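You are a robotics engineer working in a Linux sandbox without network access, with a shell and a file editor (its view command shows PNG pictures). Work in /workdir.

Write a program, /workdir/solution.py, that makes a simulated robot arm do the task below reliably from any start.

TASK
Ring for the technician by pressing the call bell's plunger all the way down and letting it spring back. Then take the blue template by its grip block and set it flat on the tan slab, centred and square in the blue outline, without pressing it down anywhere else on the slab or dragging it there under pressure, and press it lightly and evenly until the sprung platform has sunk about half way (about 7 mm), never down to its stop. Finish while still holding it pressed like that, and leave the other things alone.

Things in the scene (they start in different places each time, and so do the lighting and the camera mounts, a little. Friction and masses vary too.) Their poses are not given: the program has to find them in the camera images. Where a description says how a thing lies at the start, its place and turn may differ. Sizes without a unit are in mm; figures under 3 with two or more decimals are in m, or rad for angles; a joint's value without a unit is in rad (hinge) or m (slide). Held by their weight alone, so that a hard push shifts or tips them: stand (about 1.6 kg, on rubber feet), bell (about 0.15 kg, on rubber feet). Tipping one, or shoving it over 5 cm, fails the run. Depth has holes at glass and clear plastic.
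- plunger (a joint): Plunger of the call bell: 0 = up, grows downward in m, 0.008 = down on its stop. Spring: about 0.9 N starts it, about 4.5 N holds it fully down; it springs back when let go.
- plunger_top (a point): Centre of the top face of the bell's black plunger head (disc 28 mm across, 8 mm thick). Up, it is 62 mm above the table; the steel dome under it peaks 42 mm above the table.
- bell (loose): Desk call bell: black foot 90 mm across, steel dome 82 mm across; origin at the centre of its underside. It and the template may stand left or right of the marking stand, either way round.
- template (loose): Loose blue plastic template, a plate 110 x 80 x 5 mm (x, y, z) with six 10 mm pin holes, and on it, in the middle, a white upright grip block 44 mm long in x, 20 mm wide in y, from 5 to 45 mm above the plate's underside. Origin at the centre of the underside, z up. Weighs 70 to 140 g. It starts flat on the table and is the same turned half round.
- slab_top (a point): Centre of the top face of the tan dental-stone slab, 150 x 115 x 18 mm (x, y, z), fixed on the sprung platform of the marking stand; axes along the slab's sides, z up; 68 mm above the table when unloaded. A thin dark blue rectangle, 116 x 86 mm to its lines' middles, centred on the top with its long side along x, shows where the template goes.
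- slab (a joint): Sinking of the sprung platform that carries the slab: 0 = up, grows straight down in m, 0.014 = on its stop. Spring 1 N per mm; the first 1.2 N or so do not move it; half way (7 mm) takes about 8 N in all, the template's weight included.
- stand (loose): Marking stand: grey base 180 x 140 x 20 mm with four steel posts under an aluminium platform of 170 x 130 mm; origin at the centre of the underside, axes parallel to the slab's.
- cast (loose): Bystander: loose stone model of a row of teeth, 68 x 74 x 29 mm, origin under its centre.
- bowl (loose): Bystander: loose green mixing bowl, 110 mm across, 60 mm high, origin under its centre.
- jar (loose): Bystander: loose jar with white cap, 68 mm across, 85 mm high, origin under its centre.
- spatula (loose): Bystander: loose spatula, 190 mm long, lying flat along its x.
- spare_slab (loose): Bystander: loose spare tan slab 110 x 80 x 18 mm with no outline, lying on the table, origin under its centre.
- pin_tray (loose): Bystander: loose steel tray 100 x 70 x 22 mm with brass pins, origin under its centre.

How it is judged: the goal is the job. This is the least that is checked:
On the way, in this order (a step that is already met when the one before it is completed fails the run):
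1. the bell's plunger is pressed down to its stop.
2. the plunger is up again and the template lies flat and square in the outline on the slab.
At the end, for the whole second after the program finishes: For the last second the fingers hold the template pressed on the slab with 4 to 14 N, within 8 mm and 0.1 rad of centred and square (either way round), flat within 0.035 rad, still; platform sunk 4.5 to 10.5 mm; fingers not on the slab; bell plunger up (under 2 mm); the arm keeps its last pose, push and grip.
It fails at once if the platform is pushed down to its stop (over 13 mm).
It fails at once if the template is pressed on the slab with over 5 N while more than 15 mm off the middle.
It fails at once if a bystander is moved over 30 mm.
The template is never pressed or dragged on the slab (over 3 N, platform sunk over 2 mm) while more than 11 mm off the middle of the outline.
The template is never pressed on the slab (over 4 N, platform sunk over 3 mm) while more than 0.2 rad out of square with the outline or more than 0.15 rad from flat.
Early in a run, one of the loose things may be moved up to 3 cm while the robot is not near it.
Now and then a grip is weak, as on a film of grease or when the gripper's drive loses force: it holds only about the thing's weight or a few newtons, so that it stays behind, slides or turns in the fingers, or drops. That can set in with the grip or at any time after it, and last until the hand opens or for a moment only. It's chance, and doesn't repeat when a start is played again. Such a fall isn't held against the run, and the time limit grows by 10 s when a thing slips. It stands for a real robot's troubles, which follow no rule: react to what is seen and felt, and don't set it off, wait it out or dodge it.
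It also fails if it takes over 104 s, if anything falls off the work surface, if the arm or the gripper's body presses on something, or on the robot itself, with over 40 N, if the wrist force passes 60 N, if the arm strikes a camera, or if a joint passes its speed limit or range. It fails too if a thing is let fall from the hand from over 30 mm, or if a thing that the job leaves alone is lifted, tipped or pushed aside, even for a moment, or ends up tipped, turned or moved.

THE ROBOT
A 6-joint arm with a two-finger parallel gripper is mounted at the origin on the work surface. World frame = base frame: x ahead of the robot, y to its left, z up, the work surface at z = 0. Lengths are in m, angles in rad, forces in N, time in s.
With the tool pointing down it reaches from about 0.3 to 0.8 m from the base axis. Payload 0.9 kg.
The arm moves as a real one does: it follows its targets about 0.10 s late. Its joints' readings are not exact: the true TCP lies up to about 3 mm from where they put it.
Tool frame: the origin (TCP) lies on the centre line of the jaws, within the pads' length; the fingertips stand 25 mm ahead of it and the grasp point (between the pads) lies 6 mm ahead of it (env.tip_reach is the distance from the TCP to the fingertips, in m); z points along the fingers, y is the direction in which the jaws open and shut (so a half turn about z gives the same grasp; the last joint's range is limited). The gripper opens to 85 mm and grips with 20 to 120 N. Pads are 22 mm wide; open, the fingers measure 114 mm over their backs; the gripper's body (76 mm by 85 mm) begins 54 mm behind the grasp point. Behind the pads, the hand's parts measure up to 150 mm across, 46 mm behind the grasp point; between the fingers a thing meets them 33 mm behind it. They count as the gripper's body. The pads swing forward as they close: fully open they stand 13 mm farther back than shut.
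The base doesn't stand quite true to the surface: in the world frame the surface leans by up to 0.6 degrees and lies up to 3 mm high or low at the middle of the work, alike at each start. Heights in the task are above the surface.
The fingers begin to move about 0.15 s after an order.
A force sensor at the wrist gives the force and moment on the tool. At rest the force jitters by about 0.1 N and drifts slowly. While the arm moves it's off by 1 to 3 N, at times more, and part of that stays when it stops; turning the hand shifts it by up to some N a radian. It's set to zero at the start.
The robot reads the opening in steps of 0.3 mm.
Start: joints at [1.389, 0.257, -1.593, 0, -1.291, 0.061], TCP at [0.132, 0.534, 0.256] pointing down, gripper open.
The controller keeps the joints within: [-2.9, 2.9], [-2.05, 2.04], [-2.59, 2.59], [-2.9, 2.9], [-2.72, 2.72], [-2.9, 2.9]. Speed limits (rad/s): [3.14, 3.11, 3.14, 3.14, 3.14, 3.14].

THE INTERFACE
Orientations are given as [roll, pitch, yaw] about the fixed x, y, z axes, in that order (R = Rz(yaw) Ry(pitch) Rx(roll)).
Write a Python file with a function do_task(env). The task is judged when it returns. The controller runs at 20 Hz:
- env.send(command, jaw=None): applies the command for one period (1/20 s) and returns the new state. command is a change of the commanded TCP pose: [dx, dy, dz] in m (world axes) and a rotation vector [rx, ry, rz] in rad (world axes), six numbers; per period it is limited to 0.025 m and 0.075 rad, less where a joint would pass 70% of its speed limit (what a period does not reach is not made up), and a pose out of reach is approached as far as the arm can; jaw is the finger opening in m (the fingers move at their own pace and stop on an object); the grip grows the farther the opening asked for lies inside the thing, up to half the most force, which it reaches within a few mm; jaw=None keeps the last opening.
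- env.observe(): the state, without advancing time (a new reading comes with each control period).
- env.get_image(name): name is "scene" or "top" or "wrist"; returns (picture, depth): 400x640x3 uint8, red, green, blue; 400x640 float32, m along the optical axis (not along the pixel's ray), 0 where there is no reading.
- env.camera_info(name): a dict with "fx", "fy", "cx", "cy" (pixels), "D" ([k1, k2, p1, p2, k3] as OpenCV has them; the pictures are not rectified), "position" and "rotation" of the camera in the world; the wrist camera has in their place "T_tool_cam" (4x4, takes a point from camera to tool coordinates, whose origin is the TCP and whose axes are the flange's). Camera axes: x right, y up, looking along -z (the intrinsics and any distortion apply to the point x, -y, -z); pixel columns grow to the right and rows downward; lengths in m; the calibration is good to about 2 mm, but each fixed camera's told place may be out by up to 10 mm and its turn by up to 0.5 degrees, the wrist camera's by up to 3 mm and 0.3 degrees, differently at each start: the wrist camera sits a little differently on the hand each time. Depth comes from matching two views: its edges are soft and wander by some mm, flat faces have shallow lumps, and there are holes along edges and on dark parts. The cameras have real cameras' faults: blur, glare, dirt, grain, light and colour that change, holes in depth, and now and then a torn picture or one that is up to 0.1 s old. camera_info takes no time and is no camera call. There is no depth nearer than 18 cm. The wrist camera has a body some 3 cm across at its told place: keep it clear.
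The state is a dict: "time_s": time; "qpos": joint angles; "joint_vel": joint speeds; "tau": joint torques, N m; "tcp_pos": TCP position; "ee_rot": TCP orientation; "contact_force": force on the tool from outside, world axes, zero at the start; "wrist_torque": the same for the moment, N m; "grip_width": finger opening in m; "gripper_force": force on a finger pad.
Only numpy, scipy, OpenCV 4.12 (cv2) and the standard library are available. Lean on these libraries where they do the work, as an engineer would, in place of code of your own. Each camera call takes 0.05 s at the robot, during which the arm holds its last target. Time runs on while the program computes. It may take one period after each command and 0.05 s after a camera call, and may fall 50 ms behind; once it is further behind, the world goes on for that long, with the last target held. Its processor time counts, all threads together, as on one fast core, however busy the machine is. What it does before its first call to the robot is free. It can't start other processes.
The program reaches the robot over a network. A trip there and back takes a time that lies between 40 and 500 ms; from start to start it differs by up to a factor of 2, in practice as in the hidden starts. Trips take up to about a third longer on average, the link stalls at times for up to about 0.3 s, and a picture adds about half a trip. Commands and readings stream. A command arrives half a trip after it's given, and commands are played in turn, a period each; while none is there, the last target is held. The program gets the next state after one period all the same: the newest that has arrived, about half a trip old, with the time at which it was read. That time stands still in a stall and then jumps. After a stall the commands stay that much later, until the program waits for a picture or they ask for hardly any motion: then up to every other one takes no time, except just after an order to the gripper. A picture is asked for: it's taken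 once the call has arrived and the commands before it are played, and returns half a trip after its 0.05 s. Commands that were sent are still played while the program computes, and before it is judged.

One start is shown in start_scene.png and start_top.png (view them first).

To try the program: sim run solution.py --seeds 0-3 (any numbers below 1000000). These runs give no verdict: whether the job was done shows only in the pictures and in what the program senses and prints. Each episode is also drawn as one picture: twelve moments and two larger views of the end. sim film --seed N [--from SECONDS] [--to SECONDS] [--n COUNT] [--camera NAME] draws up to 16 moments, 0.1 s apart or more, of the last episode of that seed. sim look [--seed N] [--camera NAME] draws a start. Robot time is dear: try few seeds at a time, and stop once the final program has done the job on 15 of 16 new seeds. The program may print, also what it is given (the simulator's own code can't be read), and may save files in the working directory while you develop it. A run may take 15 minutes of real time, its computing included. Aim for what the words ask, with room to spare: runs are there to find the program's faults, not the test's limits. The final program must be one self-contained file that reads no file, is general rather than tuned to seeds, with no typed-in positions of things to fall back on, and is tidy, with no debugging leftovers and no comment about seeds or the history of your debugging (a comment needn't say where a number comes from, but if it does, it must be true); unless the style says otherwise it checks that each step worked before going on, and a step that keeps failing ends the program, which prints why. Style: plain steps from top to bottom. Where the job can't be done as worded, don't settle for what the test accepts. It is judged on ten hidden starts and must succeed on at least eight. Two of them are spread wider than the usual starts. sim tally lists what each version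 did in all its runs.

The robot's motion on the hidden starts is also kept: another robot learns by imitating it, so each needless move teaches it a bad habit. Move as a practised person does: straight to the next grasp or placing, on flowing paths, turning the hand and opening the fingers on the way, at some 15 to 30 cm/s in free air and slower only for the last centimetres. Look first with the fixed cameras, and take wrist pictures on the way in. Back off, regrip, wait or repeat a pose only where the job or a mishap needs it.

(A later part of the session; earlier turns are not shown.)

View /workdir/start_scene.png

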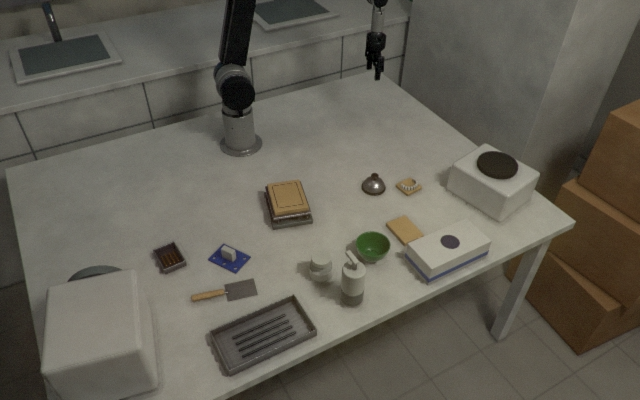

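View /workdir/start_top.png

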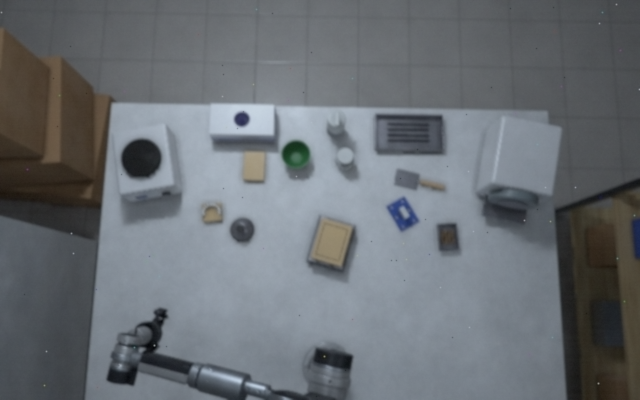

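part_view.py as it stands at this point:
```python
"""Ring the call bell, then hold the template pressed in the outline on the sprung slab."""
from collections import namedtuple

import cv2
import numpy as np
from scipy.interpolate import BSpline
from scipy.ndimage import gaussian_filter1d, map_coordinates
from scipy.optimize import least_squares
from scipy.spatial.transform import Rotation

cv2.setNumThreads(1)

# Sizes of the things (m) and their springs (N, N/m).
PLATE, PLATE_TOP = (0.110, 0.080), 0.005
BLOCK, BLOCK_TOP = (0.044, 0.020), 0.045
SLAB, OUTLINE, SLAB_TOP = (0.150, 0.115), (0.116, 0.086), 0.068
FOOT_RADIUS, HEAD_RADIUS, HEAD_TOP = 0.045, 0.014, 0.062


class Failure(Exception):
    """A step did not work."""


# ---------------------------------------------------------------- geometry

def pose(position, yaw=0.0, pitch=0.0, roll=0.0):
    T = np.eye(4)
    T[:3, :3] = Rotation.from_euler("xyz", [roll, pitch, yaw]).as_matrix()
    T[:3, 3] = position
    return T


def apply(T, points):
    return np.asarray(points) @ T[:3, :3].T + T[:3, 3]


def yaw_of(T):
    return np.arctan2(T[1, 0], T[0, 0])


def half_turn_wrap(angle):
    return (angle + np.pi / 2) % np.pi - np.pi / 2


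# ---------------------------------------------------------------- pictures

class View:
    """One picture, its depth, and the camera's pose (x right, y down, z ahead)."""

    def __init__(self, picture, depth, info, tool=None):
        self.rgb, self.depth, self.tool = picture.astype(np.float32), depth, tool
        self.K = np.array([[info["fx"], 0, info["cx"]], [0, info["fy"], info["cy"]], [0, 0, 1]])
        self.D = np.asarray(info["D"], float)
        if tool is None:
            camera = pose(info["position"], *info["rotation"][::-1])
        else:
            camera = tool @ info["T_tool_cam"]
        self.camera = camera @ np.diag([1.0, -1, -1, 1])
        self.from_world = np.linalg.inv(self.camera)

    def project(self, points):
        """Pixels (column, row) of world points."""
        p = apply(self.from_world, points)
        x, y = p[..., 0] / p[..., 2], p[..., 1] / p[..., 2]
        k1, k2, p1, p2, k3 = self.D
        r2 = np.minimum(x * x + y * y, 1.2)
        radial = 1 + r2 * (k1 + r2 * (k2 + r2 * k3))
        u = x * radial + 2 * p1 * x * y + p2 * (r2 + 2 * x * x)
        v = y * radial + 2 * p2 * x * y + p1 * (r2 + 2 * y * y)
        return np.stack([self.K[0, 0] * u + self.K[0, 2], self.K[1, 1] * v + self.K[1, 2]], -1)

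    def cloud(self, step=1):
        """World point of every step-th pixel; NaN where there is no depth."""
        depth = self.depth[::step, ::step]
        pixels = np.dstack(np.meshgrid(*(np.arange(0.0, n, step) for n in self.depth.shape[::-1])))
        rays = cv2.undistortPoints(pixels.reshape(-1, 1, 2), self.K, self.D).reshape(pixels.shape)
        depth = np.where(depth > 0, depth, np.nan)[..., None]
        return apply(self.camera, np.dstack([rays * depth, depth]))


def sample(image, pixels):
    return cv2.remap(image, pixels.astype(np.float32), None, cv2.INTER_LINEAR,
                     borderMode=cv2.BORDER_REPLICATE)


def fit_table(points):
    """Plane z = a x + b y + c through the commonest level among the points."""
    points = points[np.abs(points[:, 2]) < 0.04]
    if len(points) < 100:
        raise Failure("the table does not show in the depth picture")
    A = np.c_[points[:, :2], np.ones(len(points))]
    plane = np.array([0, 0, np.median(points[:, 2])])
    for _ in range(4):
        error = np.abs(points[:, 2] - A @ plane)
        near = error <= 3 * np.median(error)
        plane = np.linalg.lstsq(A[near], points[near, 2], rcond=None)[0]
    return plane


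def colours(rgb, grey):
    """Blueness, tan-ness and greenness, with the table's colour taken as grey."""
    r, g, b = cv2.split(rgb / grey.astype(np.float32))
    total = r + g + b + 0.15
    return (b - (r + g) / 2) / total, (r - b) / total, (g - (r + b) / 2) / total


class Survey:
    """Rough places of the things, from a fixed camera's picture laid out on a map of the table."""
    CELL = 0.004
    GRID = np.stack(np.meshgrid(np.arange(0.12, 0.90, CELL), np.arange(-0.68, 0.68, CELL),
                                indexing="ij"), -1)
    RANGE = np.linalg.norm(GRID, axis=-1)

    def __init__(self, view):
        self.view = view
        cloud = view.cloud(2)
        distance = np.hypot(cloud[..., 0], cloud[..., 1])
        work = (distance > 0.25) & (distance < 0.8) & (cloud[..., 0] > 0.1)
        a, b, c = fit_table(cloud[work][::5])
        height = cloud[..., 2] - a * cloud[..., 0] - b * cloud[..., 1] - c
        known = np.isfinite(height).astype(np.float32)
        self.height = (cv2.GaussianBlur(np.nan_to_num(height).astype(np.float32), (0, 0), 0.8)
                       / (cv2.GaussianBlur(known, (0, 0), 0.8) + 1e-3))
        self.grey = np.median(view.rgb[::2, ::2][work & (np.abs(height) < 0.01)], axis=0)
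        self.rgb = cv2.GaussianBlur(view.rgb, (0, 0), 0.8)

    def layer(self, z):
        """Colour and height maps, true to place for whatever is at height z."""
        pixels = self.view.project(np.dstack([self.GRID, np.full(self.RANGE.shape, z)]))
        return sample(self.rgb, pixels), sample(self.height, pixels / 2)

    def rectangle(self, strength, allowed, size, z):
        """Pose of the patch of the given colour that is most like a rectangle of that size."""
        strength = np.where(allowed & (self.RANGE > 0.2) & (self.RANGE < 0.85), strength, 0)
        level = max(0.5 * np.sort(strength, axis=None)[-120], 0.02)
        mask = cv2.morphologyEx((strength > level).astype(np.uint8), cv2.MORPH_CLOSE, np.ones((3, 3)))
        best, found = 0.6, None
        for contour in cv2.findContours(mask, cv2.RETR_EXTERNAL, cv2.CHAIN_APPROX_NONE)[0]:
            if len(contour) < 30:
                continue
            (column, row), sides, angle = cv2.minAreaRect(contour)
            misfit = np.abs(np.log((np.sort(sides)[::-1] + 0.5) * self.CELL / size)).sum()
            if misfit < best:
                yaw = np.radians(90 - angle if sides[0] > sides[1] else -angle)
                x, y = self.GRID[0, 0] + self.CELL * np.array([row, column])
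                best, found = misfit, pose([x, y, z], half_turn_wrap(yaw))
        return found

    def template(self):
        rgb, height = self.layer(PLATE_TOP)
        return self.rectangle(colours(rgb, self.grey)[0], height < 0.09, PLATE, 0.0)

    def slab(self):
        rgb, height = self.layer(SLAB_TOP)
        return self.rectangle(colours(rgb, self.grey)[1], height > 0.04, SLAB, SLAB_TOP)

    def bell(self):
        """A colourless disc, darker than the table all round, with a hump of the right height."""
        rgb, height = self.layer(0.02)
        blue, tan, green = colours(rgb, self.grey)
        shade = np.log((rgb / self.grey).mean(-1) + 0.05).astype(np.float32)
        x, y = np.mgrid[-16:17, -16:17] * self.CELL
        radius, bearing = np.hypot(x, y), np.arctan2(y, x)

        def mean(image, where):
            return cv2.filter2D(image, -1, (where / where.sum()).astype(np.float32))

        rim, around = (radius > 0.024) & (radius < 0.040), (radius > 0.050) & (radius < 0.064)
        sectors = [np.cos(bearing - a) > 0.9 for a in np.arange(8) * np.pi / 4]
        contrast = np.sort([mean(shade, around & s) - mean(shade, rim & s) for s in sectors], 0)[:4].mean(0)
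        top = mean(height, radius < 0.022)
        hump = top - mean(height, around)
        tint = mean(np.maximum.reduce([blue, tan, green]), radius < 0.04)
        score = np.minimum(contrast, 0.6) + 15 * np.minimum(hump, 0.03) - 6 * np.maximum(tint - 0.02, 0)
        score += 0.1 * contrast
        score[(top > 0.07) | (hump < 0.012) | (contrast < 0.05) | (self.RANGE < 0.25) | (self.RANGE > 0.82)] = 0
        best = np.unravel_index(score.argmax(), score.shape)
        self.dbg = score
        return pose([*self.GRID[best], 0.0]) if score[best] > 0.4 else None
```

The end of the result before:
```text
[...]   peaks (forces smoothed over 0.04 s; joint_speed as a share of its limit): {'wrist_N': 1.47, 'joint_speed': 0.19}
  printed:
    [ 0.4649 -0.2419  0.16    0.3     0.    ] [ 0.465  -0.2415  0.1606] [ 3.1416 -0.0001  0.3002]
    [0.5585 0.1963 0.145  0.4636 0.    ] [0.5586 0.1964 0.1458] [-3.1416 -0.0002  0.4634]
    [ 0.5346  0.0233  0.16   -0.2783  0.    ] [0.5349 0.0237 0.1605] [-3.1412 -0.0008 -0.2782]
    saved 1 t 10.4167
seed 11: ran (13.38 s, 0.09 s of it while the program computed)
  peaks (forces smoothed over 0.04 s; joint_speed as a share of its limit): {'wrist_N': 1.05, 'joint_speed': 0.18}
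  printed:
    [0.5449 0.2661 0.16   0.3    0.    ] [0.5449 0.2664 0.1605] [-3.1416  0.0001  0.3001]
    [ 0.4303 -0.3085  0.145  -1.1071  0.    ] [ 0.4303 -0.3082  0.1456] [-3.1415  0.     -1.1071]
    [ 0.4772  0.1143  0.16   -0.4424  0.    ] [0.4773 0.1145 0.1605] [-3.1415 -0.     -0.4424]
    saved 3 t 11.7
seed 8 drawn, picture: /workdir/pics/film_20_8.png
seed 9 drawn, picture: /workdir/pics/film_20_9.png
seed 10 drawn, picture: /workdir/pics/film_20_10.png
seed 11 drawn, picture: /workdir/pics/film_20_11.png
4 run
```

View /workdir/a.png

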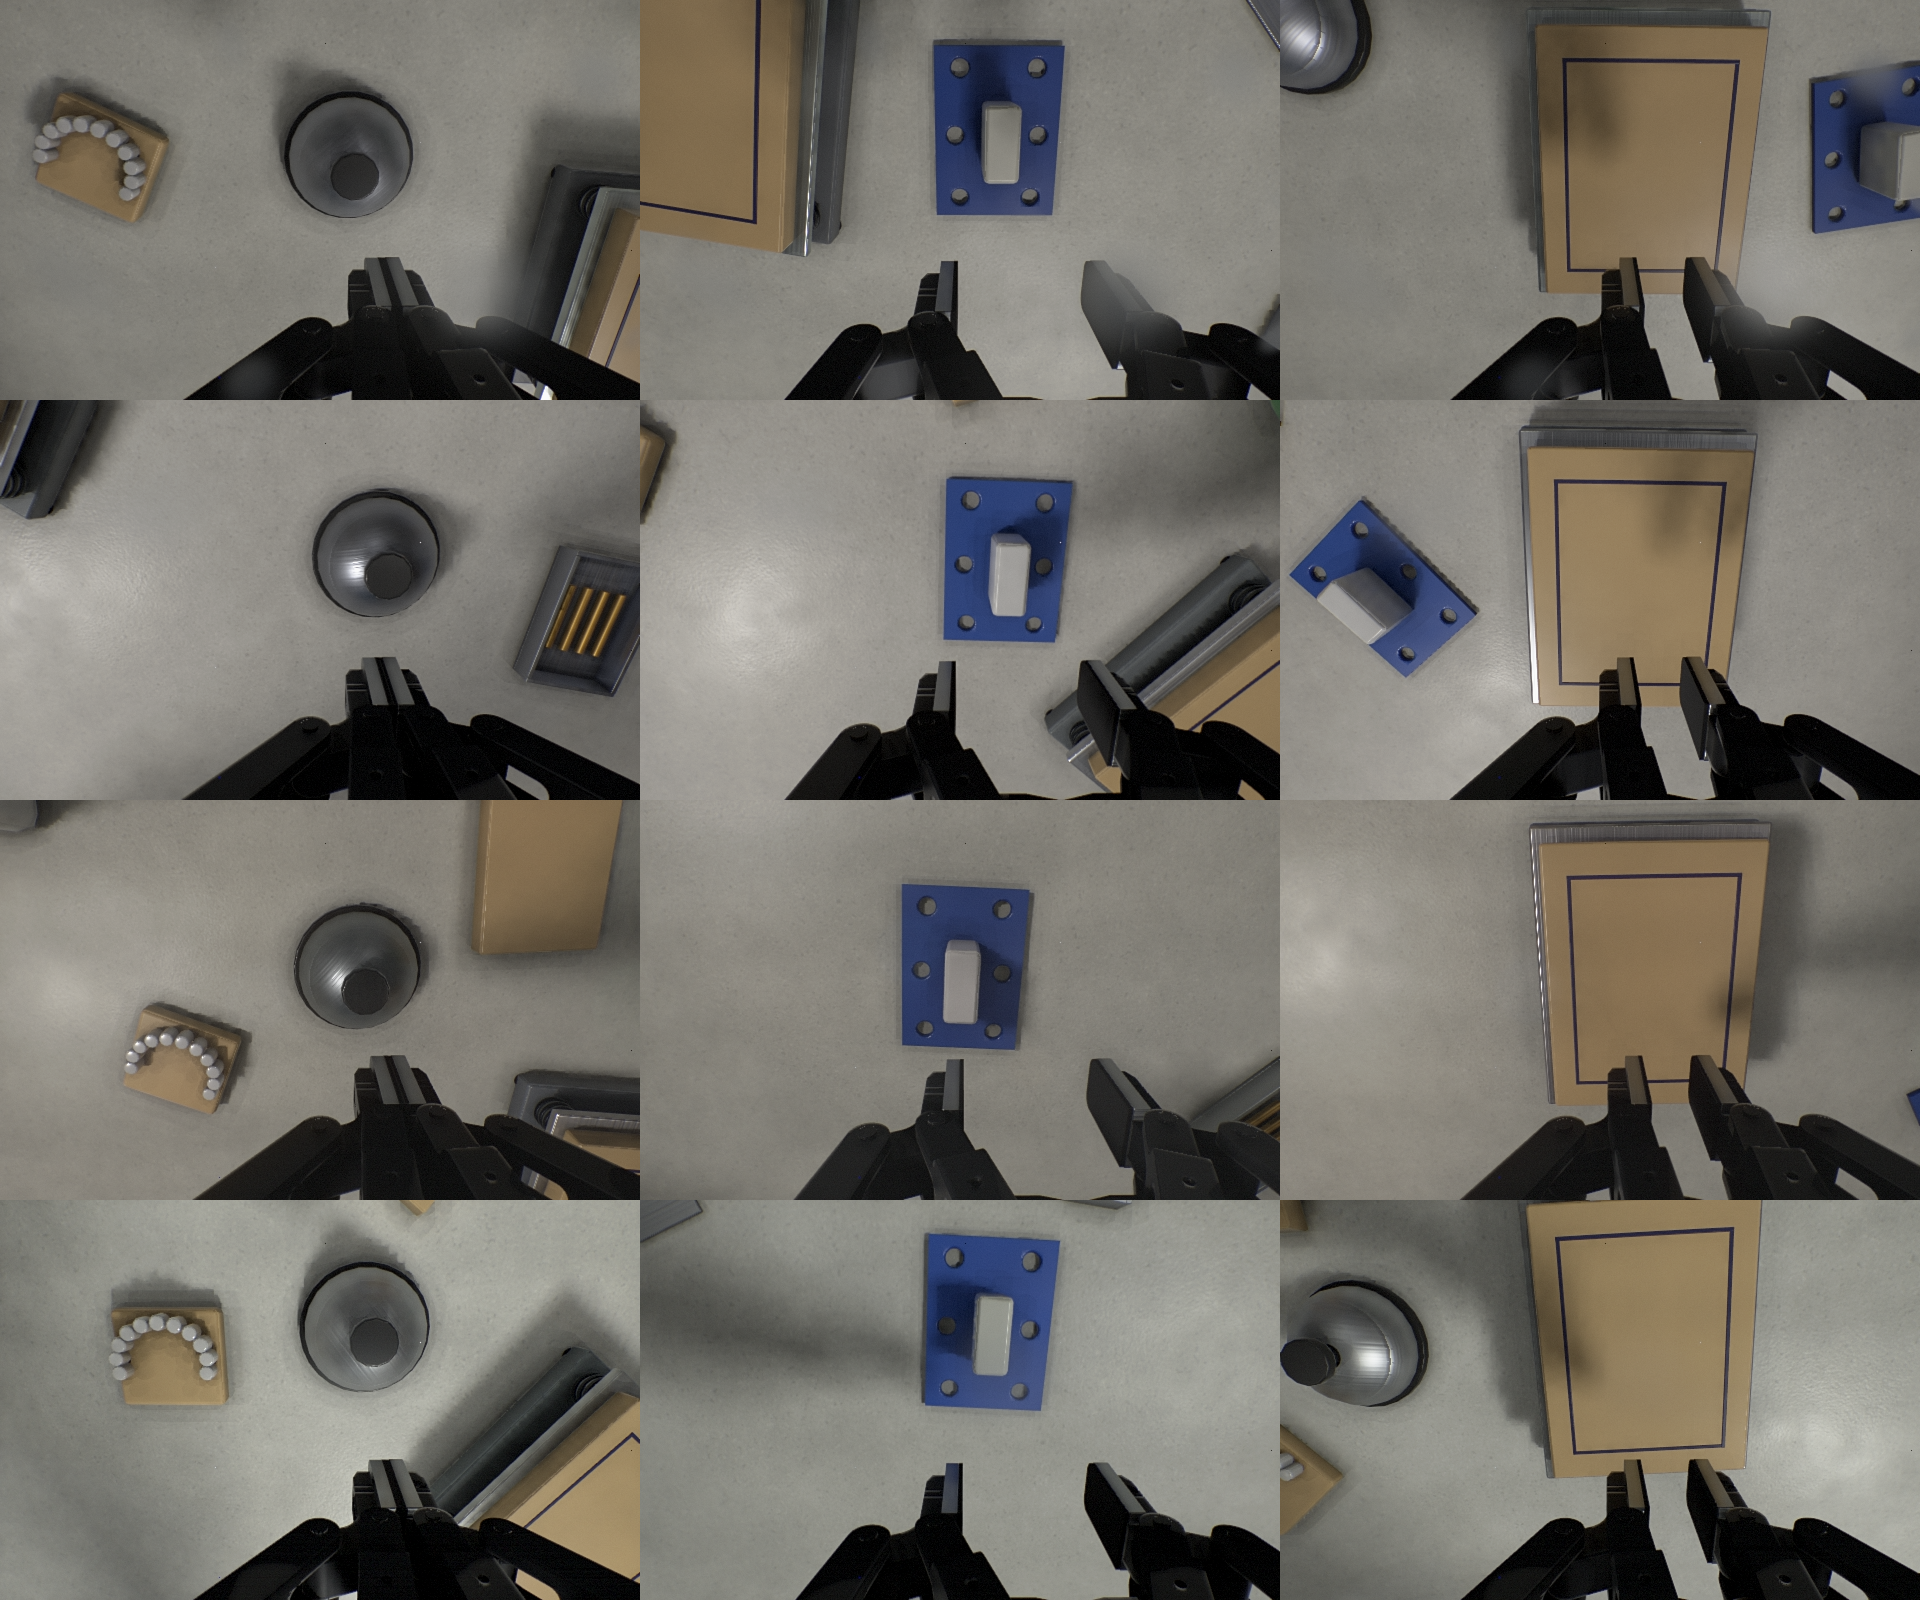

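```bash
cd /workdir; cat > v2.py <<'E'
import pickle,sys
from part_view import *
np.set_printoptions(precision=4,suppress=True,linewidth=150)
def views(k):
    log,ims=pickle.load(open(f'd/r{k}.pkl','rb'))
    return [View(*i[1],i[2],pose(i[3]['tcp_pos'],*i[3]['ee_rot'][::-1]) if i[0]=='wrist' else None) for i in ims]
if __name__=='__main__':
  rows=[]
  for k in range(4):
    vs=views(k)[1:]; r=[]
    for v in vs:
        c=v.cloud(); p=fit_table(c[::4,::4].reshape(-1,3)); print(k,p,v.tool[:3,3],p@np.r_[v.tool[:2,3],1])
        z=cv2.applyColorMap(np.clip((np.nan_to_num(c[...,2])+.01)/.09*255,0,255).astype('u1'),cv2.COLORMAP_JET); z[v.depth==0]=0; r.append(z[:,120:520])
    r.append(cv2.resize(vs[0].rgb[50:250,260:460,::-1].astype('u1'),None,fx=2,fy=2,interpolation=cv2.INTER_CUBIC))
    rows.append(np.hstack(r))
  cv2.imwrite('a.png',np.vstack(rows))
  log,ims=pickle.load(open('d/r0.pkl','rb'))
  g=np.array(ims[0][3]['tcp_pos'])
  for i,(c,j,s) in enumerate(log[:75]):
    g=g+c[:3]
    if i>25: print(i,'%.2f'%s['time_s'],g,s['tcp_pos'],s['contact_force'].round(2),s['grip_width'],s['gripper_force'])
  print([(i[4],i[3]['time_s'],i[3]['tcp_pos']) for i in ims])
E
python3 v2.py
```

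View /workdir/a.png

```text
0 [-0.0011 -0.0001  0.0055] [0.5049 0.2426 0.1596] 0.004922742284657959
0 [ 0.0019 -0.0025  0.0046] [ 0.4976 -0.1575  0.1459] 0.005948643218872214
0 [-0.0004 -0.0014  0.0059] [0.4686 0.0163 0.1604] 0.005734441174806878
1 [0.0009 0.002  0.004 ] [ 0.4647 -0.2414  0.1609] 0.003896591243540359
1 [-0.0011  0.0052  0.0026] [0.5583 0.1963 0.1458] 0.0029964203960151843
1 [0.0013 0.0037 0.0024] [0.535  0.0237 0.1604] 0.0031604466242405246
2 [0.0021 0.0032 0.0029] [0.589  0.3224 0.161 ] 0.005152392677310962
2 [0.0041 0.0011 0.0053] [ 0.4207 -0.2449  0.1457] 0.006743590334620106
2 [0.0024 0.0015 0.0049] [0.4697 0.0871 0.1606] 0.006135313965277648
3 [-0.0012 -0.0017  0.0036] [0.545  0.2665 0.1607] 0.002467399260857074
3 [-0.0022 -0.0037  0.0045] [ 0.4302 -0.3081  0.1458] 0.004678159062124238
3 [-0.0032 -0.002   0.0051] [0.4772 0.1145 0.1606] 0.003403413294149331
26 1.90 [0.3878 0.4101 0.2342] [0.278  0.4727 0.2531] [-0.79  1.08 -0.21] 0.0 0.0
27 1.96 [0.3976 0.403  0.232 ] [0.2909 0.4655 0.2511] [-0.47  1.42 -0.17] 0.0 0.0
28 2.01 [0.4073 0.3958 0.2297] [0.3021 0.4595 0.2497] [-1.36  1.92 -0.53] 0.0 0.0
29 2.06 [0.4166 0.3884 0.2273] [0.3134 0.4536 0.2484] [-1.14  1.53 -0.4 ] 0.0 0.0
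30 2.11 [0.4257 0.3807 0.2246] [0.3245 0.4476 0.2471] [-1.3   2.2  -0.85] 0.0 0.0
31 2.13 [0.4344 0.3729 0.2218] [0.33   0.4445 0.2464] [-1.56  1.68 -0.28] 0.0 0.0
32 2.18 [0.4428 0.3649 0.2189] [0.3408 0.4383 0.245 ] [-1.63  0.97  0.28] 0.0 0.0
33 2.20 [0.4508 0.3568 0.2157] [0.3444 0.4362 0.2444] [-1.27  1.46  0.23] 0.0 0.0
34 2.20 [0.4584 0.3484 0.2123] [0.3444 0.4362 0.2444] [-1.27  1.46  0.23] 0.0 0.0
35 2.20 [0.4656 0.3398 0.2088] [0.3444 0.4362 0.2444] [-1.27  1.46  0.23] 0.0 0.0
36 2.20 [0.4722 0.331  0.205 ] [0.3444 0.4362 0.2444] [-1.27  1.46  0.23] 0.0 0.0
37 2.45 [0.4784 0.322  0.201 ] [0.3958 0.4027 0.2351] [-1.38  2.27 -0.44] 0.0 0.0
38 2.48 [0.484  0.3129 0.1968] [0.4006 0.3991 0.234 ] [-1.41  2.1  -0.1 ] 0.0 0.0
39 2.52 [0.489  0.3035 0.1924] [0.4098 0.392  0.2316] [-0.25  1.54 -0.76] 0.0 0.0
40 2.60 [0.4933 0.2941 0.1878] [0.4166 0.3863 0.2293] [-0.83  1.37 -0.83] 0.0 0.0
41 2.67 [0.497  0.2846 0.1831] [0.4174 0.3861 0.2288] [-2.6   2.63 -0.05] 0.0 0.0
42 2.72 [0.4998 0.2758 0.1785] [0.4199 0.3849 0.2282] [-4.08  4.63  0.25] 0.0 0.0
43 2.77 [0.5017 0.268  0.1744] [0.4263 0.3803 0.2264] [-3.36  3.35  0.39] 0.0 0.0
44 2.80 [0.503  0.2612 0.1708] [0.4316 0.3757 0.2245] [-1.67  2.7   0.24] 0.0 0.0
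45 2.85 [0.5039 0.2555 0.1676] [0.4401 0.3676 0.2212] [-2.27  1.84 -0.37] 0.0 0.0
46 2.90 [0.5044 0.2507 0.165 ] [0.4485 0.3592 0.2179] [-2.8   2.95 -0.52] 0.0 0.0
47 2.95 [0.5047 0.2471 0.163 ] [0.4569 0.3509 0.2149] [-1.5   2.91 -0.87] 0.0 0.0
48 2.98 [0.5049 0.2444 0.1615] [0.4623 0.3455 0.2131] [-2.35  3.12  0.21] 0.0 0.0
49 3.03 [0.5049 0.2431 0.1607] [0.47   0.3373 0.2103] [-3.24  3.33  0.59] 0.0 0.0
50 3.12 [0.5049 0.2423 0.1603] [0.4808 0.3225 0.204 ] [-2.18  2.46  0.52] 0.0 0.0
51 3.15 [0.5049 0.2423 0.1603] [0.4846 0.3164 0.2012] [-2.29  4.48 -0.04] 0.0 0.0
52 3.20 [0.5049 0.2423 0.1603] [0.4897 0.307  0.1968] [-1.85  5.02 -0.2 ] 0.0 0.0
53 3.25 [0.5049 0.2423 0.1603] [0.4942 0.2976 0.1921] [-2.03  4.24 -0.67] 0.0 0.0
54 4.00 [0.5049 0.2423 0.1603] [0.5049 0.2426 0.1596] [-2.36  5.32  0.01] 0.0 0.0
55 4.05 [0.5049 0.2423 0.1603] [0.5048 0.2426 0.1596] [-2.38  5.3   0.13] 0.0 0.0
56 4.14 [0.5049 0.2423 0.1603] [0.5048 0.2425 0.1597] [-2.44  5.28  0.02] 0.0 0.0
57 4.19 [0.5049 0.2423 0.1603] [0.5048 0.2426 0.16  ] [-2.46  5.2   0.  ] 0.0 0.0
58 4.25 [0.5049 0.2423 0.1603] [0.5048 0.2426 0.1602] [-2.28  5.2   0.03] 0.0 0.0
59 4.30 [0.5049 0.2423 0.1603] [0.5049 0.2426 0.1603] [-2.41  5.29 -0.01] 0.0 0.0
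60 4.35 [0.5049 0.2414 0.1605] [0.5049 0.2426 0.1604] [-2.44  5.39  0.02] 0.0 0.0
61 4.40 [0.5049 0.2395 0.1608] [0.5049 0.2426 0.1604] [-2.3   5.23 -0.08] 0.0 0.0
62 4.45 [0.5048 0.236  0.1615] [0.5049 0.2426 0.1605] [-2.28  5.26 -0.03] 0.0 0.0
63 4.50 [0.5047 0.231  0.1625] [0.5049 0.2426 0.1605] [-2.23  5.17 -0.02] 0.0 0.0
64 4.55 [0.5046 0.2247 0.1636] [0.5049 0.2426 0.1605] [-2.38  5.29 -0.02] 0.0 0.0
65 4.61 [0.5045 0.2169 0.165 ] [0.5049 0.2425 0.1605] [-2.35  5.2   0.08] 0.0 0.0
66 4.65 [0.5043 0.2077 0.1665] [0.5049 0.2424 0.1605] [-2.4   5.22  0.02] 0.0 0.0
67 4.69 [0.5041 0.197  0.1681] [0.505  0.2424 0.1605] [-2.26  5.27  0.09] 0.0 0.0
68 4.74 [0.5039 0.1849 0.1698] [0.505  0.2423 0.1605] [-2.2   5.44 -0.14] 0.0 0.0
69 4.79 [0.5037 0.1715 0.1715] [0.5049 0.2417 0.1606] [-2.37  5.58 -0.16] 0.0 0.0
70 4.82 [0.5034 0.1579 0.1729] [0.5049 0.2411 0.1606] [-2.25  5.99 -0.13] 0.0 0.0
71 4.86 [0.5032 0.1442 0.1742] [0.5048 0.2396 0.1609] [-2.13  5.93  0.43] 0.003528 0.0
72 4.94 [0.503  0.1306 0.1752] [0.5046 0.2334 0.1619] [-2.72  6.44  0.25] 0.015876 0.0
73 5.00 [0.5027 0.1169 0.176 ] [0.5046 0.2266 0.1632] [-2.82  5.46 -0.4 ] 0.024402 0.0
74 5.05 [0.5025 0.1032 0.1766] [0.5047 0.2202 0.1646] [-2.84  5.22  0.25] 0.032046 0.0
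[(0, 0.4417, array([0.1322, 0.5339, 0.256 ])), (54, 3.9667, array([0.5049, 0.2426, 0.1596])), (102, 6.9917, array([ 0.4976, -0.1575,  0.1459])), (134, 9.2167, array([0.4686, 0.0163, 0.1604]))]
```

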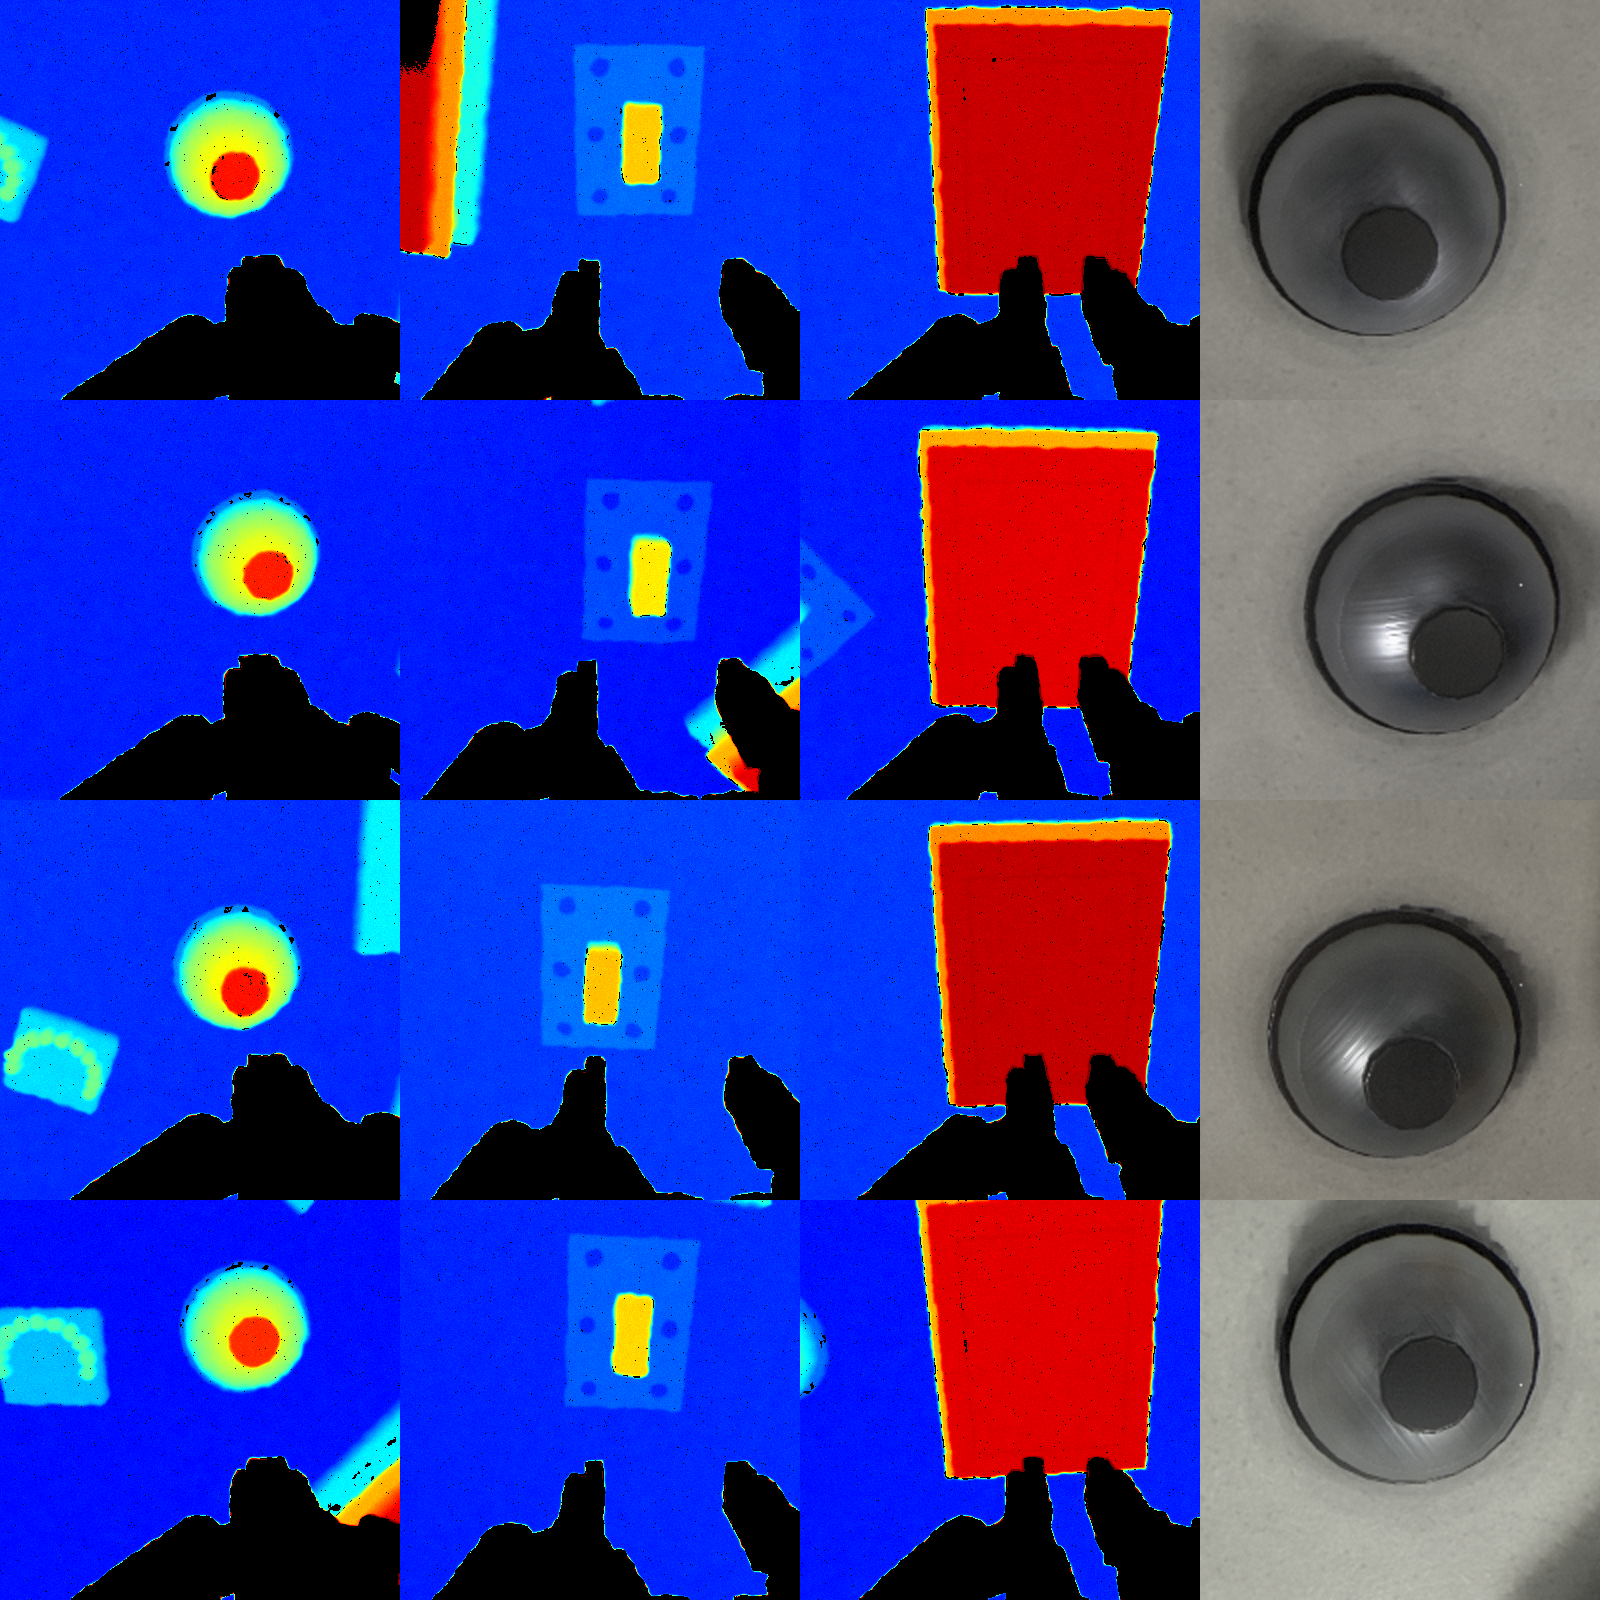

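```bash
cd /workdir; cat > t2.py <<'E'
from v2 import *
for k in range(4):
    v=views(k)[1]; c=v.cloud().reshape(-1,3); c=c[np.isfinite(c[:,0])]; p=fit_table(c[::16]); h=c[:,2]-c[:,:2]@p[:2]-p[2]
    g=v.tool[:2,3]; m=(np.linalg.norm(c[:,:2]-g,axis=1)<.06)&(h>.056)
    ce=c[m,:2].mean(0); r=np.linalg.norm(c[:,:2]-ce,axis=1)
    print(ce,m.sum(),[round(np.median(h[abs(r-x/1000)<.001])*1000,1) for x in range(2,52,2)])
    v=views(k)[3]; c=v.cloud().reshape(-1,3); c=c[np.isfinite(c[:,0])]; p=fit_table(c[::16]); h=c[:,2]-c[:,:2]@p[:2]-p[2]
    m=abs(h-.068)<.004; print(np.median(h[m]),h[m].std(),np.linalg.lstsq(np.c_[c[m,:2],np.ones(m.sum())],c[m,2],rcond=None)[0],p)
E
python3 t2.py
```

```text
[0.5249 0.2555] 1781 [np.float64(62.5), np.float64(62.5), np.float64(62.6), np.float64(62.5), np.float64(62.5), np.float64(61.9), np.float64(50.6), np.float64(41.1), np.float64(40.6), np.float64(39.7), np.float64(38.4), np.float64(37.0), np.float64(35.7), np.float64(34.3), np.float64(33.1), np.float64(31.6), np.float64(29.1), np.float64(25.5), np.float64(21.7), np.float64(15.8), np.float64(9.2), np.float64(7.1), np.float64(1.6), np.float64(0.2), np.float64(0.0)]
0.06827936233812654 0.0007507436106909519 [-0.0009 -0.0022  0.0745] [-0.0004 -0.0013  0.006 ]
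[ 0.4895 -0.246 ] 1850 [np.float64(62.4), np.float64(62.3), np.float64(62.4), np.float64(62.5), np.float64(62.5), np.float64(61.3), np.float64(52.9), np.float64(41.2), np.float64(40.5), np.float64(39.6), np.float64(38.5), np.float64(37.1), np.float64(35.8), np.float64(34.4), np.float64(33.1), np.float64(31.8), np.float64(29.3), np.float64(25.6), np.float64(21.8), np.float64(16.3), np.float64(9.3), np.float64(7.2), np.float64(1.6), np.float64(0.4), np.float64(0.0)]
0.06835359188973042 0.0007552928657266935 [0.0005 0.0042 0.0711] [0.0011 0.0037 0.0025]
[0.6018 0.3271] 1741 [np.float64(62.1), np.float64(62.3), np.float64(62.3), np.float64(62.4), np.float64(62.3), np.float64(61.3), np.float64(51.7), np.float64(41.1), np.float64(40.4), np.float64(39.5), np.float64(38.2), np.float64(37.0), np.float64(35.6), np.float64(34.3), np.float64(33.0), np.float64(31.6), np.float64(29.2), np.float64(25.5), np.float64(21.6), np.float64(16.0), np.float64(9.3), np.float64(7.2), np.float64(2.0), np.float64(0.2), np.float64(-0.0)]
0.06822371451753846 0.0007497337678472593 [0.0013 0.001  0.0736] [0.0021 0.0014 0.005 ]
[0.5854 0.2751] 1931 [np.float64(62.8), np.float64(62.7), np.float64(62.7), np.float64(62.7), np.float64(62.6), np.float64(62.2), np.float64(54.7), np.float64(41.5), np.float64(40.9), np.float64(39.8), np.float64(38.6), np.float64(37.3), np.float64(36.1), np.float64(34.7), np.float64(33.5), np.float64(32.1), np.float64(29.7), np.float64(26.0), np.float64(22.4), np.float64(17.4), np.float64(10.3), np.float64(7.3), np.float64(2.0), np.float64(0.3), np.float64(0.0)]
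0.06845406807387311 0.0007512536997288577 [-0.0035 -0.0024  0.0738] [-0.0031 -0.002   0.0051]
```

```bash
cd /workdir; python3 - <<'E'
s=open('part_view.py').read()
a=s.index('class Survey:')
head=s[:a]; surv=s[a:]
head=head.replace("from scipy.ndimage import gaussian_filter1d, map_coordinates","from scipy.ndimage import gaussian_filter1d").replace('from collections import namedtuple\n\n','')
surv=surv.replace("        self.dbg = score\n","")
open('part_view.py','w').write(head+surv)
E
cat > part_close.py <<'E'


def rectangle_edges(size, spacing=0.003):
    """Points along a centred rectangle's sides, and their outward directions."""
    points, outward = [], []
    for axis in (0, 1):
        half = size[1 - axis] / 2 - 0.004
        for along in np.arange(-half, half, spacing):
            for sign in (1, -1):
                out = sign * np.eye(3)[axis]
                points.append(out * size[axis] / 2 + along * np.eye(3)[1 - axis])
                outward.append(out)
    return np.array(points), np.array(outward)


def corners(size, z):
    return np.array([[x * size[0] / 2, y * size[1] / 2, z] for x in (1, -1) for y in (1, -1)])


class CloseUp:
    """Exact poses of the things, from a wrist picture."""
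    CELL = 0.002

    def __init__(self, view):
        self.view, self.cloud = view, view.cloud(2)
        self.table = fit_table(self.cloud[::3, ::3].reshape(-1, 3))
        self.height = self.cloud[..., 2] - self.cloud[..., :2] @ self.table[:2] - self.table[2]
        grey = np.median(view.rgb[::2, ::2][np.abs(self.height) < 0.003][::7], axis=0)
        rgb = cv2.GaussianBlur(view.rgb, (0, 0), 0.8)
        self.blue, self.tan, _ = colours(rgb, grey)
        self.shade = np.log(rgb[..., 0] / np.float32(grey[0]) + 0.1)
        self.in_sight = np.ones(view.depth.shape, np.uint8)
        knuckles = int(view.project(apply(view.tool, [0.012, 0, -0.015]))[1])
        self.in_sight[knuckles:] = 0
        self.in_sight[:2] = self.in_sight[:, :2] = self.in_sight[:, -2:] = 0

    def height_map(self, frame, cells):
        """Heights on a square grid about a frame's origin; NaN where nothing is seen."""
        seen = np.isfinite(self.height)
        index = np.rint(apply(np.linalg.inv(frame), self.cloud[seen])[:, :2] / self.CELL).astype(int) + cells
        inside = ((index >= 0) & (index <= 2 * cells)).all(1)
        heights = np.full((2 * cells + 1,) * 2, np.nan, np.float32)
        heights[tuple(index[inside].T)] = self.height[seen][inside]
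        return heights

    def fit_edges(self, T, edges, give, reaches=(12, 5, 3)):
        """Moves a pose until its model's edges lie on the picture's.

        edges: (points, outward directions, image, whether a dark line or a step down).
        give: how far x, y, z, yaw, pitch and roll may be expected to change.
        Returns the pose and the outward directions of the edge points that fit.
        """
        points, outward = (np.vstack([edge[i] for edge in edges]) for i in (0, 1))
        kind = np.concatenate([np.full(len(edge[0]), i) for i, edge in enumerate(edges)])
        start, change = T, np.zeros(6)

        def moved(change):
            scaled = change * give
            return start @ pose(scaled[:3], *scaled[3:])

        for reach in reaches:
            pixels = self.view.project(apply(T, points))
            normals = self.view.project(apply(T, points + 0.001 * outward)) - pixels
            normals /= np.linalg.norm(normals, axis=1, keepdims=True)
            offsets = np.arange(-reach - 6, reach + 6.1, 0.25)
            across = pixels[:, None] + offsets[:, None] * normals[:, None]
            response = np.zeros(across.shape[:2])
            for i, (_, _, image, is_line) in enumerate(edges):
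                profile = sample(image, across[kind == i])
                response[kind == i] = (60 * gaussian_filter1d(profile, 8, order=2) if is_line
                                       else -50 * gaussian_filter1d(profile, 5, order=1))
            response[:, np.abs(offsets) > reach] = 0
            found = across[np.arange(len(across)), response.argmax(1)]
            use = (response.max(1) > 0.08) & (sample(self.in_sight, found[None])[0] > 0)
            if use.sum() < 12:
                return T, outward[:0]

            def misfit(change):
                gap = self.view.project(apply(moved(change), points[use])) - found[use]
                return np.r_[(gap * normals[use]).sum(1), change]

            result = least_squares(misfit, change, loss="soft_l1" if reach > 5 else "cauchy",
                                   f_scale=0.7, ftol=1e-3, max_nfev=15)
            change, T = result.x, moved(result.x)
        return T, outward[use][np.abs(result.fun[:-6]) < 1.5]

    def plunger(self, rough):
        """Centre of the plunger's top face: where the bell's shape fits the heights."""
        cells = 65
        heights = self.height_map(pose(rough[:3, 3]), cells)
        radius = np.hypot(*np.mgrid[-28:29, -28:29]) * self.CELL
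        dome = 0.008 + 0.034 * np.sqrt(np.clip(1 - (radius / 0.041) ** 2, 0, 1))
        model = np.where(radius < HEAD_RADIUS, HEAD_TOP, np.where(radius < FOOT_RADIUS, dome, 0))
        score = 0
        for level in np.arange(0, 0.07, 0.01):
            at_level = (np.abs(model - level) <= 0.005) & (radius < 0.056)
            agrees = np.where(np.isnan(heights), 0, np.where(np.abs(heights - level) < 0.007, 1, -1))
            score = score + cv2.filter2D(agrees.astype(np.float32), -1, at_level.astype(np.float32),
                                         borderType=cv2.BORDER_CONSTANT)
        best = np.unravel_index(score.argmax(), score.shape)
        if score[best] < 0.45 * (radius < 0.056).sum():
            return None
        centre = rough[:2, 3] + (np.array(best) - cells) * self.CELL
        head = ((np.linalg.norm(self.cloud[..., :2] - centre, axis=-1) < HEAD_RADIUS + 0.003)
                & (np.abs(self.height - HEAD_TOP) < 0.005))
        if head.sum() > 300:
            centre = self.cloud[head][:, :2].mean(0)
        return np.r_[centre, self.table @ np.r_[centre, 1] + HEAD_TOP]

    def fit_plate(self, T, give, reaches=(12, 5, 3)):
        """The template's pose from its silhouette; None if that isn't found near T."""
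        points, outward = rectangle_edges(PLATE)
        eye = apply(np.linalg.inv(T), self.view.camera[:3, 3])
        points[:, 2] = np.where(((eye - points) * outward).sum(1) > 0, 0, PLATE_TOP)
        T, fitting = self.fit_edges(T, [(points, outward, self.blue, False)], give, reaches)
        ends, left, right = (np.abs(fitting[:, 0]) > 0).sum(), (fitting[:, 1] > 0).sum(), (fitting[:, 1] < 0).sum()
        return T if ends >= 12 and min(left, right) >= 8 else None

    def template(self, yaw):
        """Pose of the template where it lies, its x axis the way round that is nearer to yaw."""
        mask = (self.blue[::2, ::2] > 0.1) & np.isfinite(self.height)
        mask = cv2.morphologyEx(mask.astype(np.uint8), cv2.MORPH_CLOSE, np.ones((2, 2)))
        mask = cv2.morphologyEx(mask, cv2.MORPH_OPEN, np.ones((5, 5)))
        count, labels, stats, _ = cv2.connectedComponentsWithStats(mask)
        for label in 1 + np.argsort(-stats[1:, cv2.CC_STAT_AREA])[:2]:
            points = self.cloud[(labels == label) & np.isfinite(self.height)]
            if len(points) < 500:
                break
            flat = points
            for limit in (0.006, 0.003, 0.002):
                middle = flat.mean(0)
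                normal = np.linalg.eigh(np.cov(flat.T))[1][:, 0]
                flat = points[np.abs((points - middle) @ normal) < limit]
            normal *= np.sign(normal[2])
            T = pose(middle - PLATE_TOP * normal)
            if normal[2] < np.cos(0.04):
                T[:3, :3] = Rotation.align_vectors([normal], [[0, 0, 1]])[0].as_matrix()
            centre, sides, angle = cv2.minAreaRect(apply(np.linalg.inv(T), flat)[:, :2].astype(np.float32))
            turn = np.radians(angle if sides[0] > sides[1] else angle + 90)
            T = T @ pose([*centre, 0], yaw + half_turn_wrap(turn - yaw))
            T = self.fit_plate(T, [0.05, 0.05, 0, 0.3, 0, 0], reaches=(20, 8, 3))
            if T is not None:
                return T
        return None

    def held(self, expected):
        """The template's pose in the tool frame; None if it isn't seen between the fingers."""
        give = [0.02, 0.01, 0.02, 0.03, 0.3, 0.002]
        T = self.fit_plate(self.view.tool @ expected, give)
        if T is None:
            points, outward = rectangle_edges(PLATE, 0.008)
            points[:, 2] = PLATE_TOP
            shifts = np.mgrid[-0.018:0.019:0.003, 0:1, -0.036:0.004:0.003].reshape(3, -1).T
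            best, start = -np.inf, None
            for pitch in np.arange(-0.9, 0.91, 0.06):
                turned = self.view.tool @ expected @ pose([0, 0, 0], 0, pitch)
                moves = shifts @ (self.view.tool @ expected)[:3, :3].T
                inner, outer = (self.view.project(apply(turned, points + d * outward) + moves[:, None])
                                for d in (-0.003, 0.003))
                score = ((sample(self.blue, inner) - sample(self.blue, outer))
                         * sample(self.in_sight, inner)).sum(1)
                if score.max() > best:
                    best, start = score.max(), pose(moves[score.argmax()]) @ turned
            T = self.fit_plate(start, give)
        return None if T is None else np.linalg.inv(self.view.tool) @ T

    def rough_slab(self, rough):
        """Pose of the slab's top from the heights alone; None if it isn't near the rough pose."""
        cells = 80
        frame = pose(rough[:3, 3], yaw_of(rough))
        heights = self.height_map(frame, cells)
        evidence = (np.abs(heights - SLAB_TOP) < 0.005).astype(np.float32) - (heights < SLAB_TOP - 0.01)
        x, y = np.mgrid[-55:56, -55:56] * self.CELL
        best, found = 200, None
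        for turn in np.arange(-0.28, 0.29, 0.04):
            beyond = np.maximum(np.abs(x * np.cos(turn) + y * np.sin(turn)) - SLAB[0] / 2,
                                np.abs(y * np.cos(turn) - x * np.sin(turn)) - SLAB[1] / 2)
            kernel = np.where(beyond < 0, 1, np.where(beyond < 0.012, -1, 0)).astype(np.float32)
            score = cv2.filter2D(evidence, -1, kernel, borderType=cv2.BORDER_CONSTANT)[40:-40, 40:-40]
            if score.max() > best:
                shift = (np.array(np.unravel_index(score.argmax(), score.shape)) + 40 - cells) * self.CELL
                best, found = score.max(), frame @ pose([*shift, 0], turn)
        if found is not None:
            found[2, 3] = self.table @ np.r_[found[:2, 3], 1] + SLAB_TOP
        return found

    def outline(self, slab, held):
        """Pose of the slab's top from its outline and rim, seen past the held template."""
        shadow = self.view.project(apply(self.view.tool @ held,
                                         np.vstack([corners(PLATE, 0), corners(PLATE, PLATE_TOP)])))
        hull = cv2.convexHull(np.rint(shadow).astype(np.int32))
        cv2.fillConvexPoly(self.in_sight, hull, 0)
        cv2.polylines(self.in_sight, [hull], True, 0, 9)
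        edges = [(*rectangle_edges(OUTLINE), self.shade, True), (*rectangle_edges(SLAB), self.tan, False)]
        T, fitting = self.fit_edges(slab, edges, [0.05, 0.05, 0, 0.3, 0, 0])
        ends, sides = (np.abs(fitting[:, :2]) > 0).sum(0)
        return T if ends >= 20 and sides >= 10 else None
E
cat > t3.py <<'E'
import time
exec(open('part_view.py').read()+open('part_close.py').read())
import pickle
np.set_printoptions(precision=4,suppress=True,linewidth=150)
def views(k):
    log,ims=pickle.load(open(f'd/r{k}.pkl','rb'))
    return [View(*i[1],i[2],pose(i[3]['tcp_pos'],*i[3]['ee_rot'][::-1]) if i[0]=='wrist' else None) for i in ims]
def f(T): return None if T is None else np.r_[T[:3,3],Rotation.from_matrix(T[:3,:3]).as_euler('xyz')[::-1]]
if __name__=='__main__':
 for k in range(4):
    vs=views(k); s=Survey(vs[0]); t,sl,b=s.template(),s.slab(),s.bell()
    t0=time.process_time(); c=CloseUp(vs[1]); t1=time.process_time(); print(b[:2,3],c.plunger(b),t1-t0,time.process_time()-t1)
    c=CloseUp(vs[2]);t1=time.process_time(); T=c.template(yaw_of(t)); print(f(t),f(T),time.process_time()-t1, c.table@np.r_[T[:2,3],1]); print('   free',f(c.fit_plate(T,[.05,.05,.05,.3,.3,.3])))
    c=CloseUp(vs[3]);t1=time.process_time(); S=c.rough_slab(sl); S2=c.outline(S,pose([0,0,.034],roll=np.pi)); print(f(sl),f(S),f(S2),time.process_time()-t1)
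    c=CloseUp(vs[3])
    for e in [(*rectangle_edges(OUTLINE), c.shade, True), (*rectangle_edges(SLAB), c.tan, False)]:
        T,n=c.fit_edges(S,[e],[.05,.05,.05,.3,.3,.3]); print('   free',f(T),len(n))
E
OMP_NUM_THREADS=1 python3 t3.py
```

```text
[0.524 0.248] [0.5257 0.2559 0.0669] 0.016943612999999913 0.017269064000000056
[ 0.5163 -0.1499  0.      0.3948  0.      0.    ] [ 0.5341 -0.1396  0.0058  0.392   0.      0.    ] 0.020258555000000067 0.005976553795589122
   free [ 0.5341 -0.1397  0.0046  0.3921  0.0066  0.0006]
[0.4974 0.0224 0.068  0.2235 0.     0.    ] [0.4951 0.0239 0.0737 0.2235 0.     0.    ] [0.4945 0.0231 0.0737 0.218  0.     0.    ] 0.057355245
   free [ 0.4947  0.0233  0.0748  0.2167 -0.0001  0.0016] 114
   free [ 0.4945  0.0234  0.072   0.2168 -0.     -0.0041] 153
[ 0.484 -0.236] [ 0.4913 -0.2459  0.0659] 0.015392601999999922 0.01722839300000001
[0.5764 0.2052 0.     0.4636 0.     0.    ] [0.5776 0.2022 0.0027 0.433  0.     0.    ] 0.01858819399999989 0.0030053280987013676
   free [0.5777 0.2022 0.0024 0.432  0.0097 0.0145]
[ 0.5634  0.015   0.068  -0.2783  0.      0.    ] [ 0.5535  0.0241  0.0712 -0.3183  0.      0.    ] [ 0.5524  0.025   0.0712 -0.2907  0.      0.    ] 0.061811067999999914
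   free [ 0.5527  0.025   0.0724 -0.2901 -0.0008  0.0017] 111
   free [ 0.5515  0.0232  0.0744 -0.2863 -0.0129  0.1535] 126
[0.608 0.328] [0.6029 0.3275 0.0672] 0.013243421000000088 0.016887592999999868
[ 0.435  -0.231   0.      0.7854  0.      0.    ] [ 0.4144 -0.2158  0.0065  0.7401  0.      0.    ] 0.017407033000000016 0.006726013649985307
   free [ 0.4142 -0.216   0.0053  0.7401 -0.0095 -0.0021]
[0.499  0.0926 0.068  0.19   0.     0.    ] [0.4895 0.0887 0.0742 0.23   0.     0.    ] [0.4895 0.0884 0.0742 0.2096 0.     0.    ] 0.05940535499999999
   free [ 0.4895  0.0884  0.0749  0.21   -0.0036  0.0022] 110
   free [ 0.4895  0.0892  0.0717  0.2074 -0.007  -0.0469] 130
[0.564 0.272] [0.5871 0.2755 0.0644] 0.01370389999999988 0.017256023000000065
[ 0.4392 -0.3264  0.     -1.1071  0.      0.    ] [ 0.4577 -0.3451  0.0046 -1.1557  0.      0.    ] 0.018838624000000026 0.004760210049215597
   free [ 0.4577 -0.3451  0.0044 -1.1558  0.0009 -0.0094]
[ 0.5044  0.1014  0.068  -0.4424  0.      0.    ] [ 0.5124  0.0998  0.0713 -0.4024  0.      0.    ] [ 0.5137  0.0984  0.0713 -0.3873  0.      0.    ] 0.059906346
   free [ 0.5136  0.0985  0.073  -0.3885  0.0015 -0.0009] 124
   free [ 0.5136  0.0985  0.0705 -0.389   0.0016 -0.0006] 127
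```

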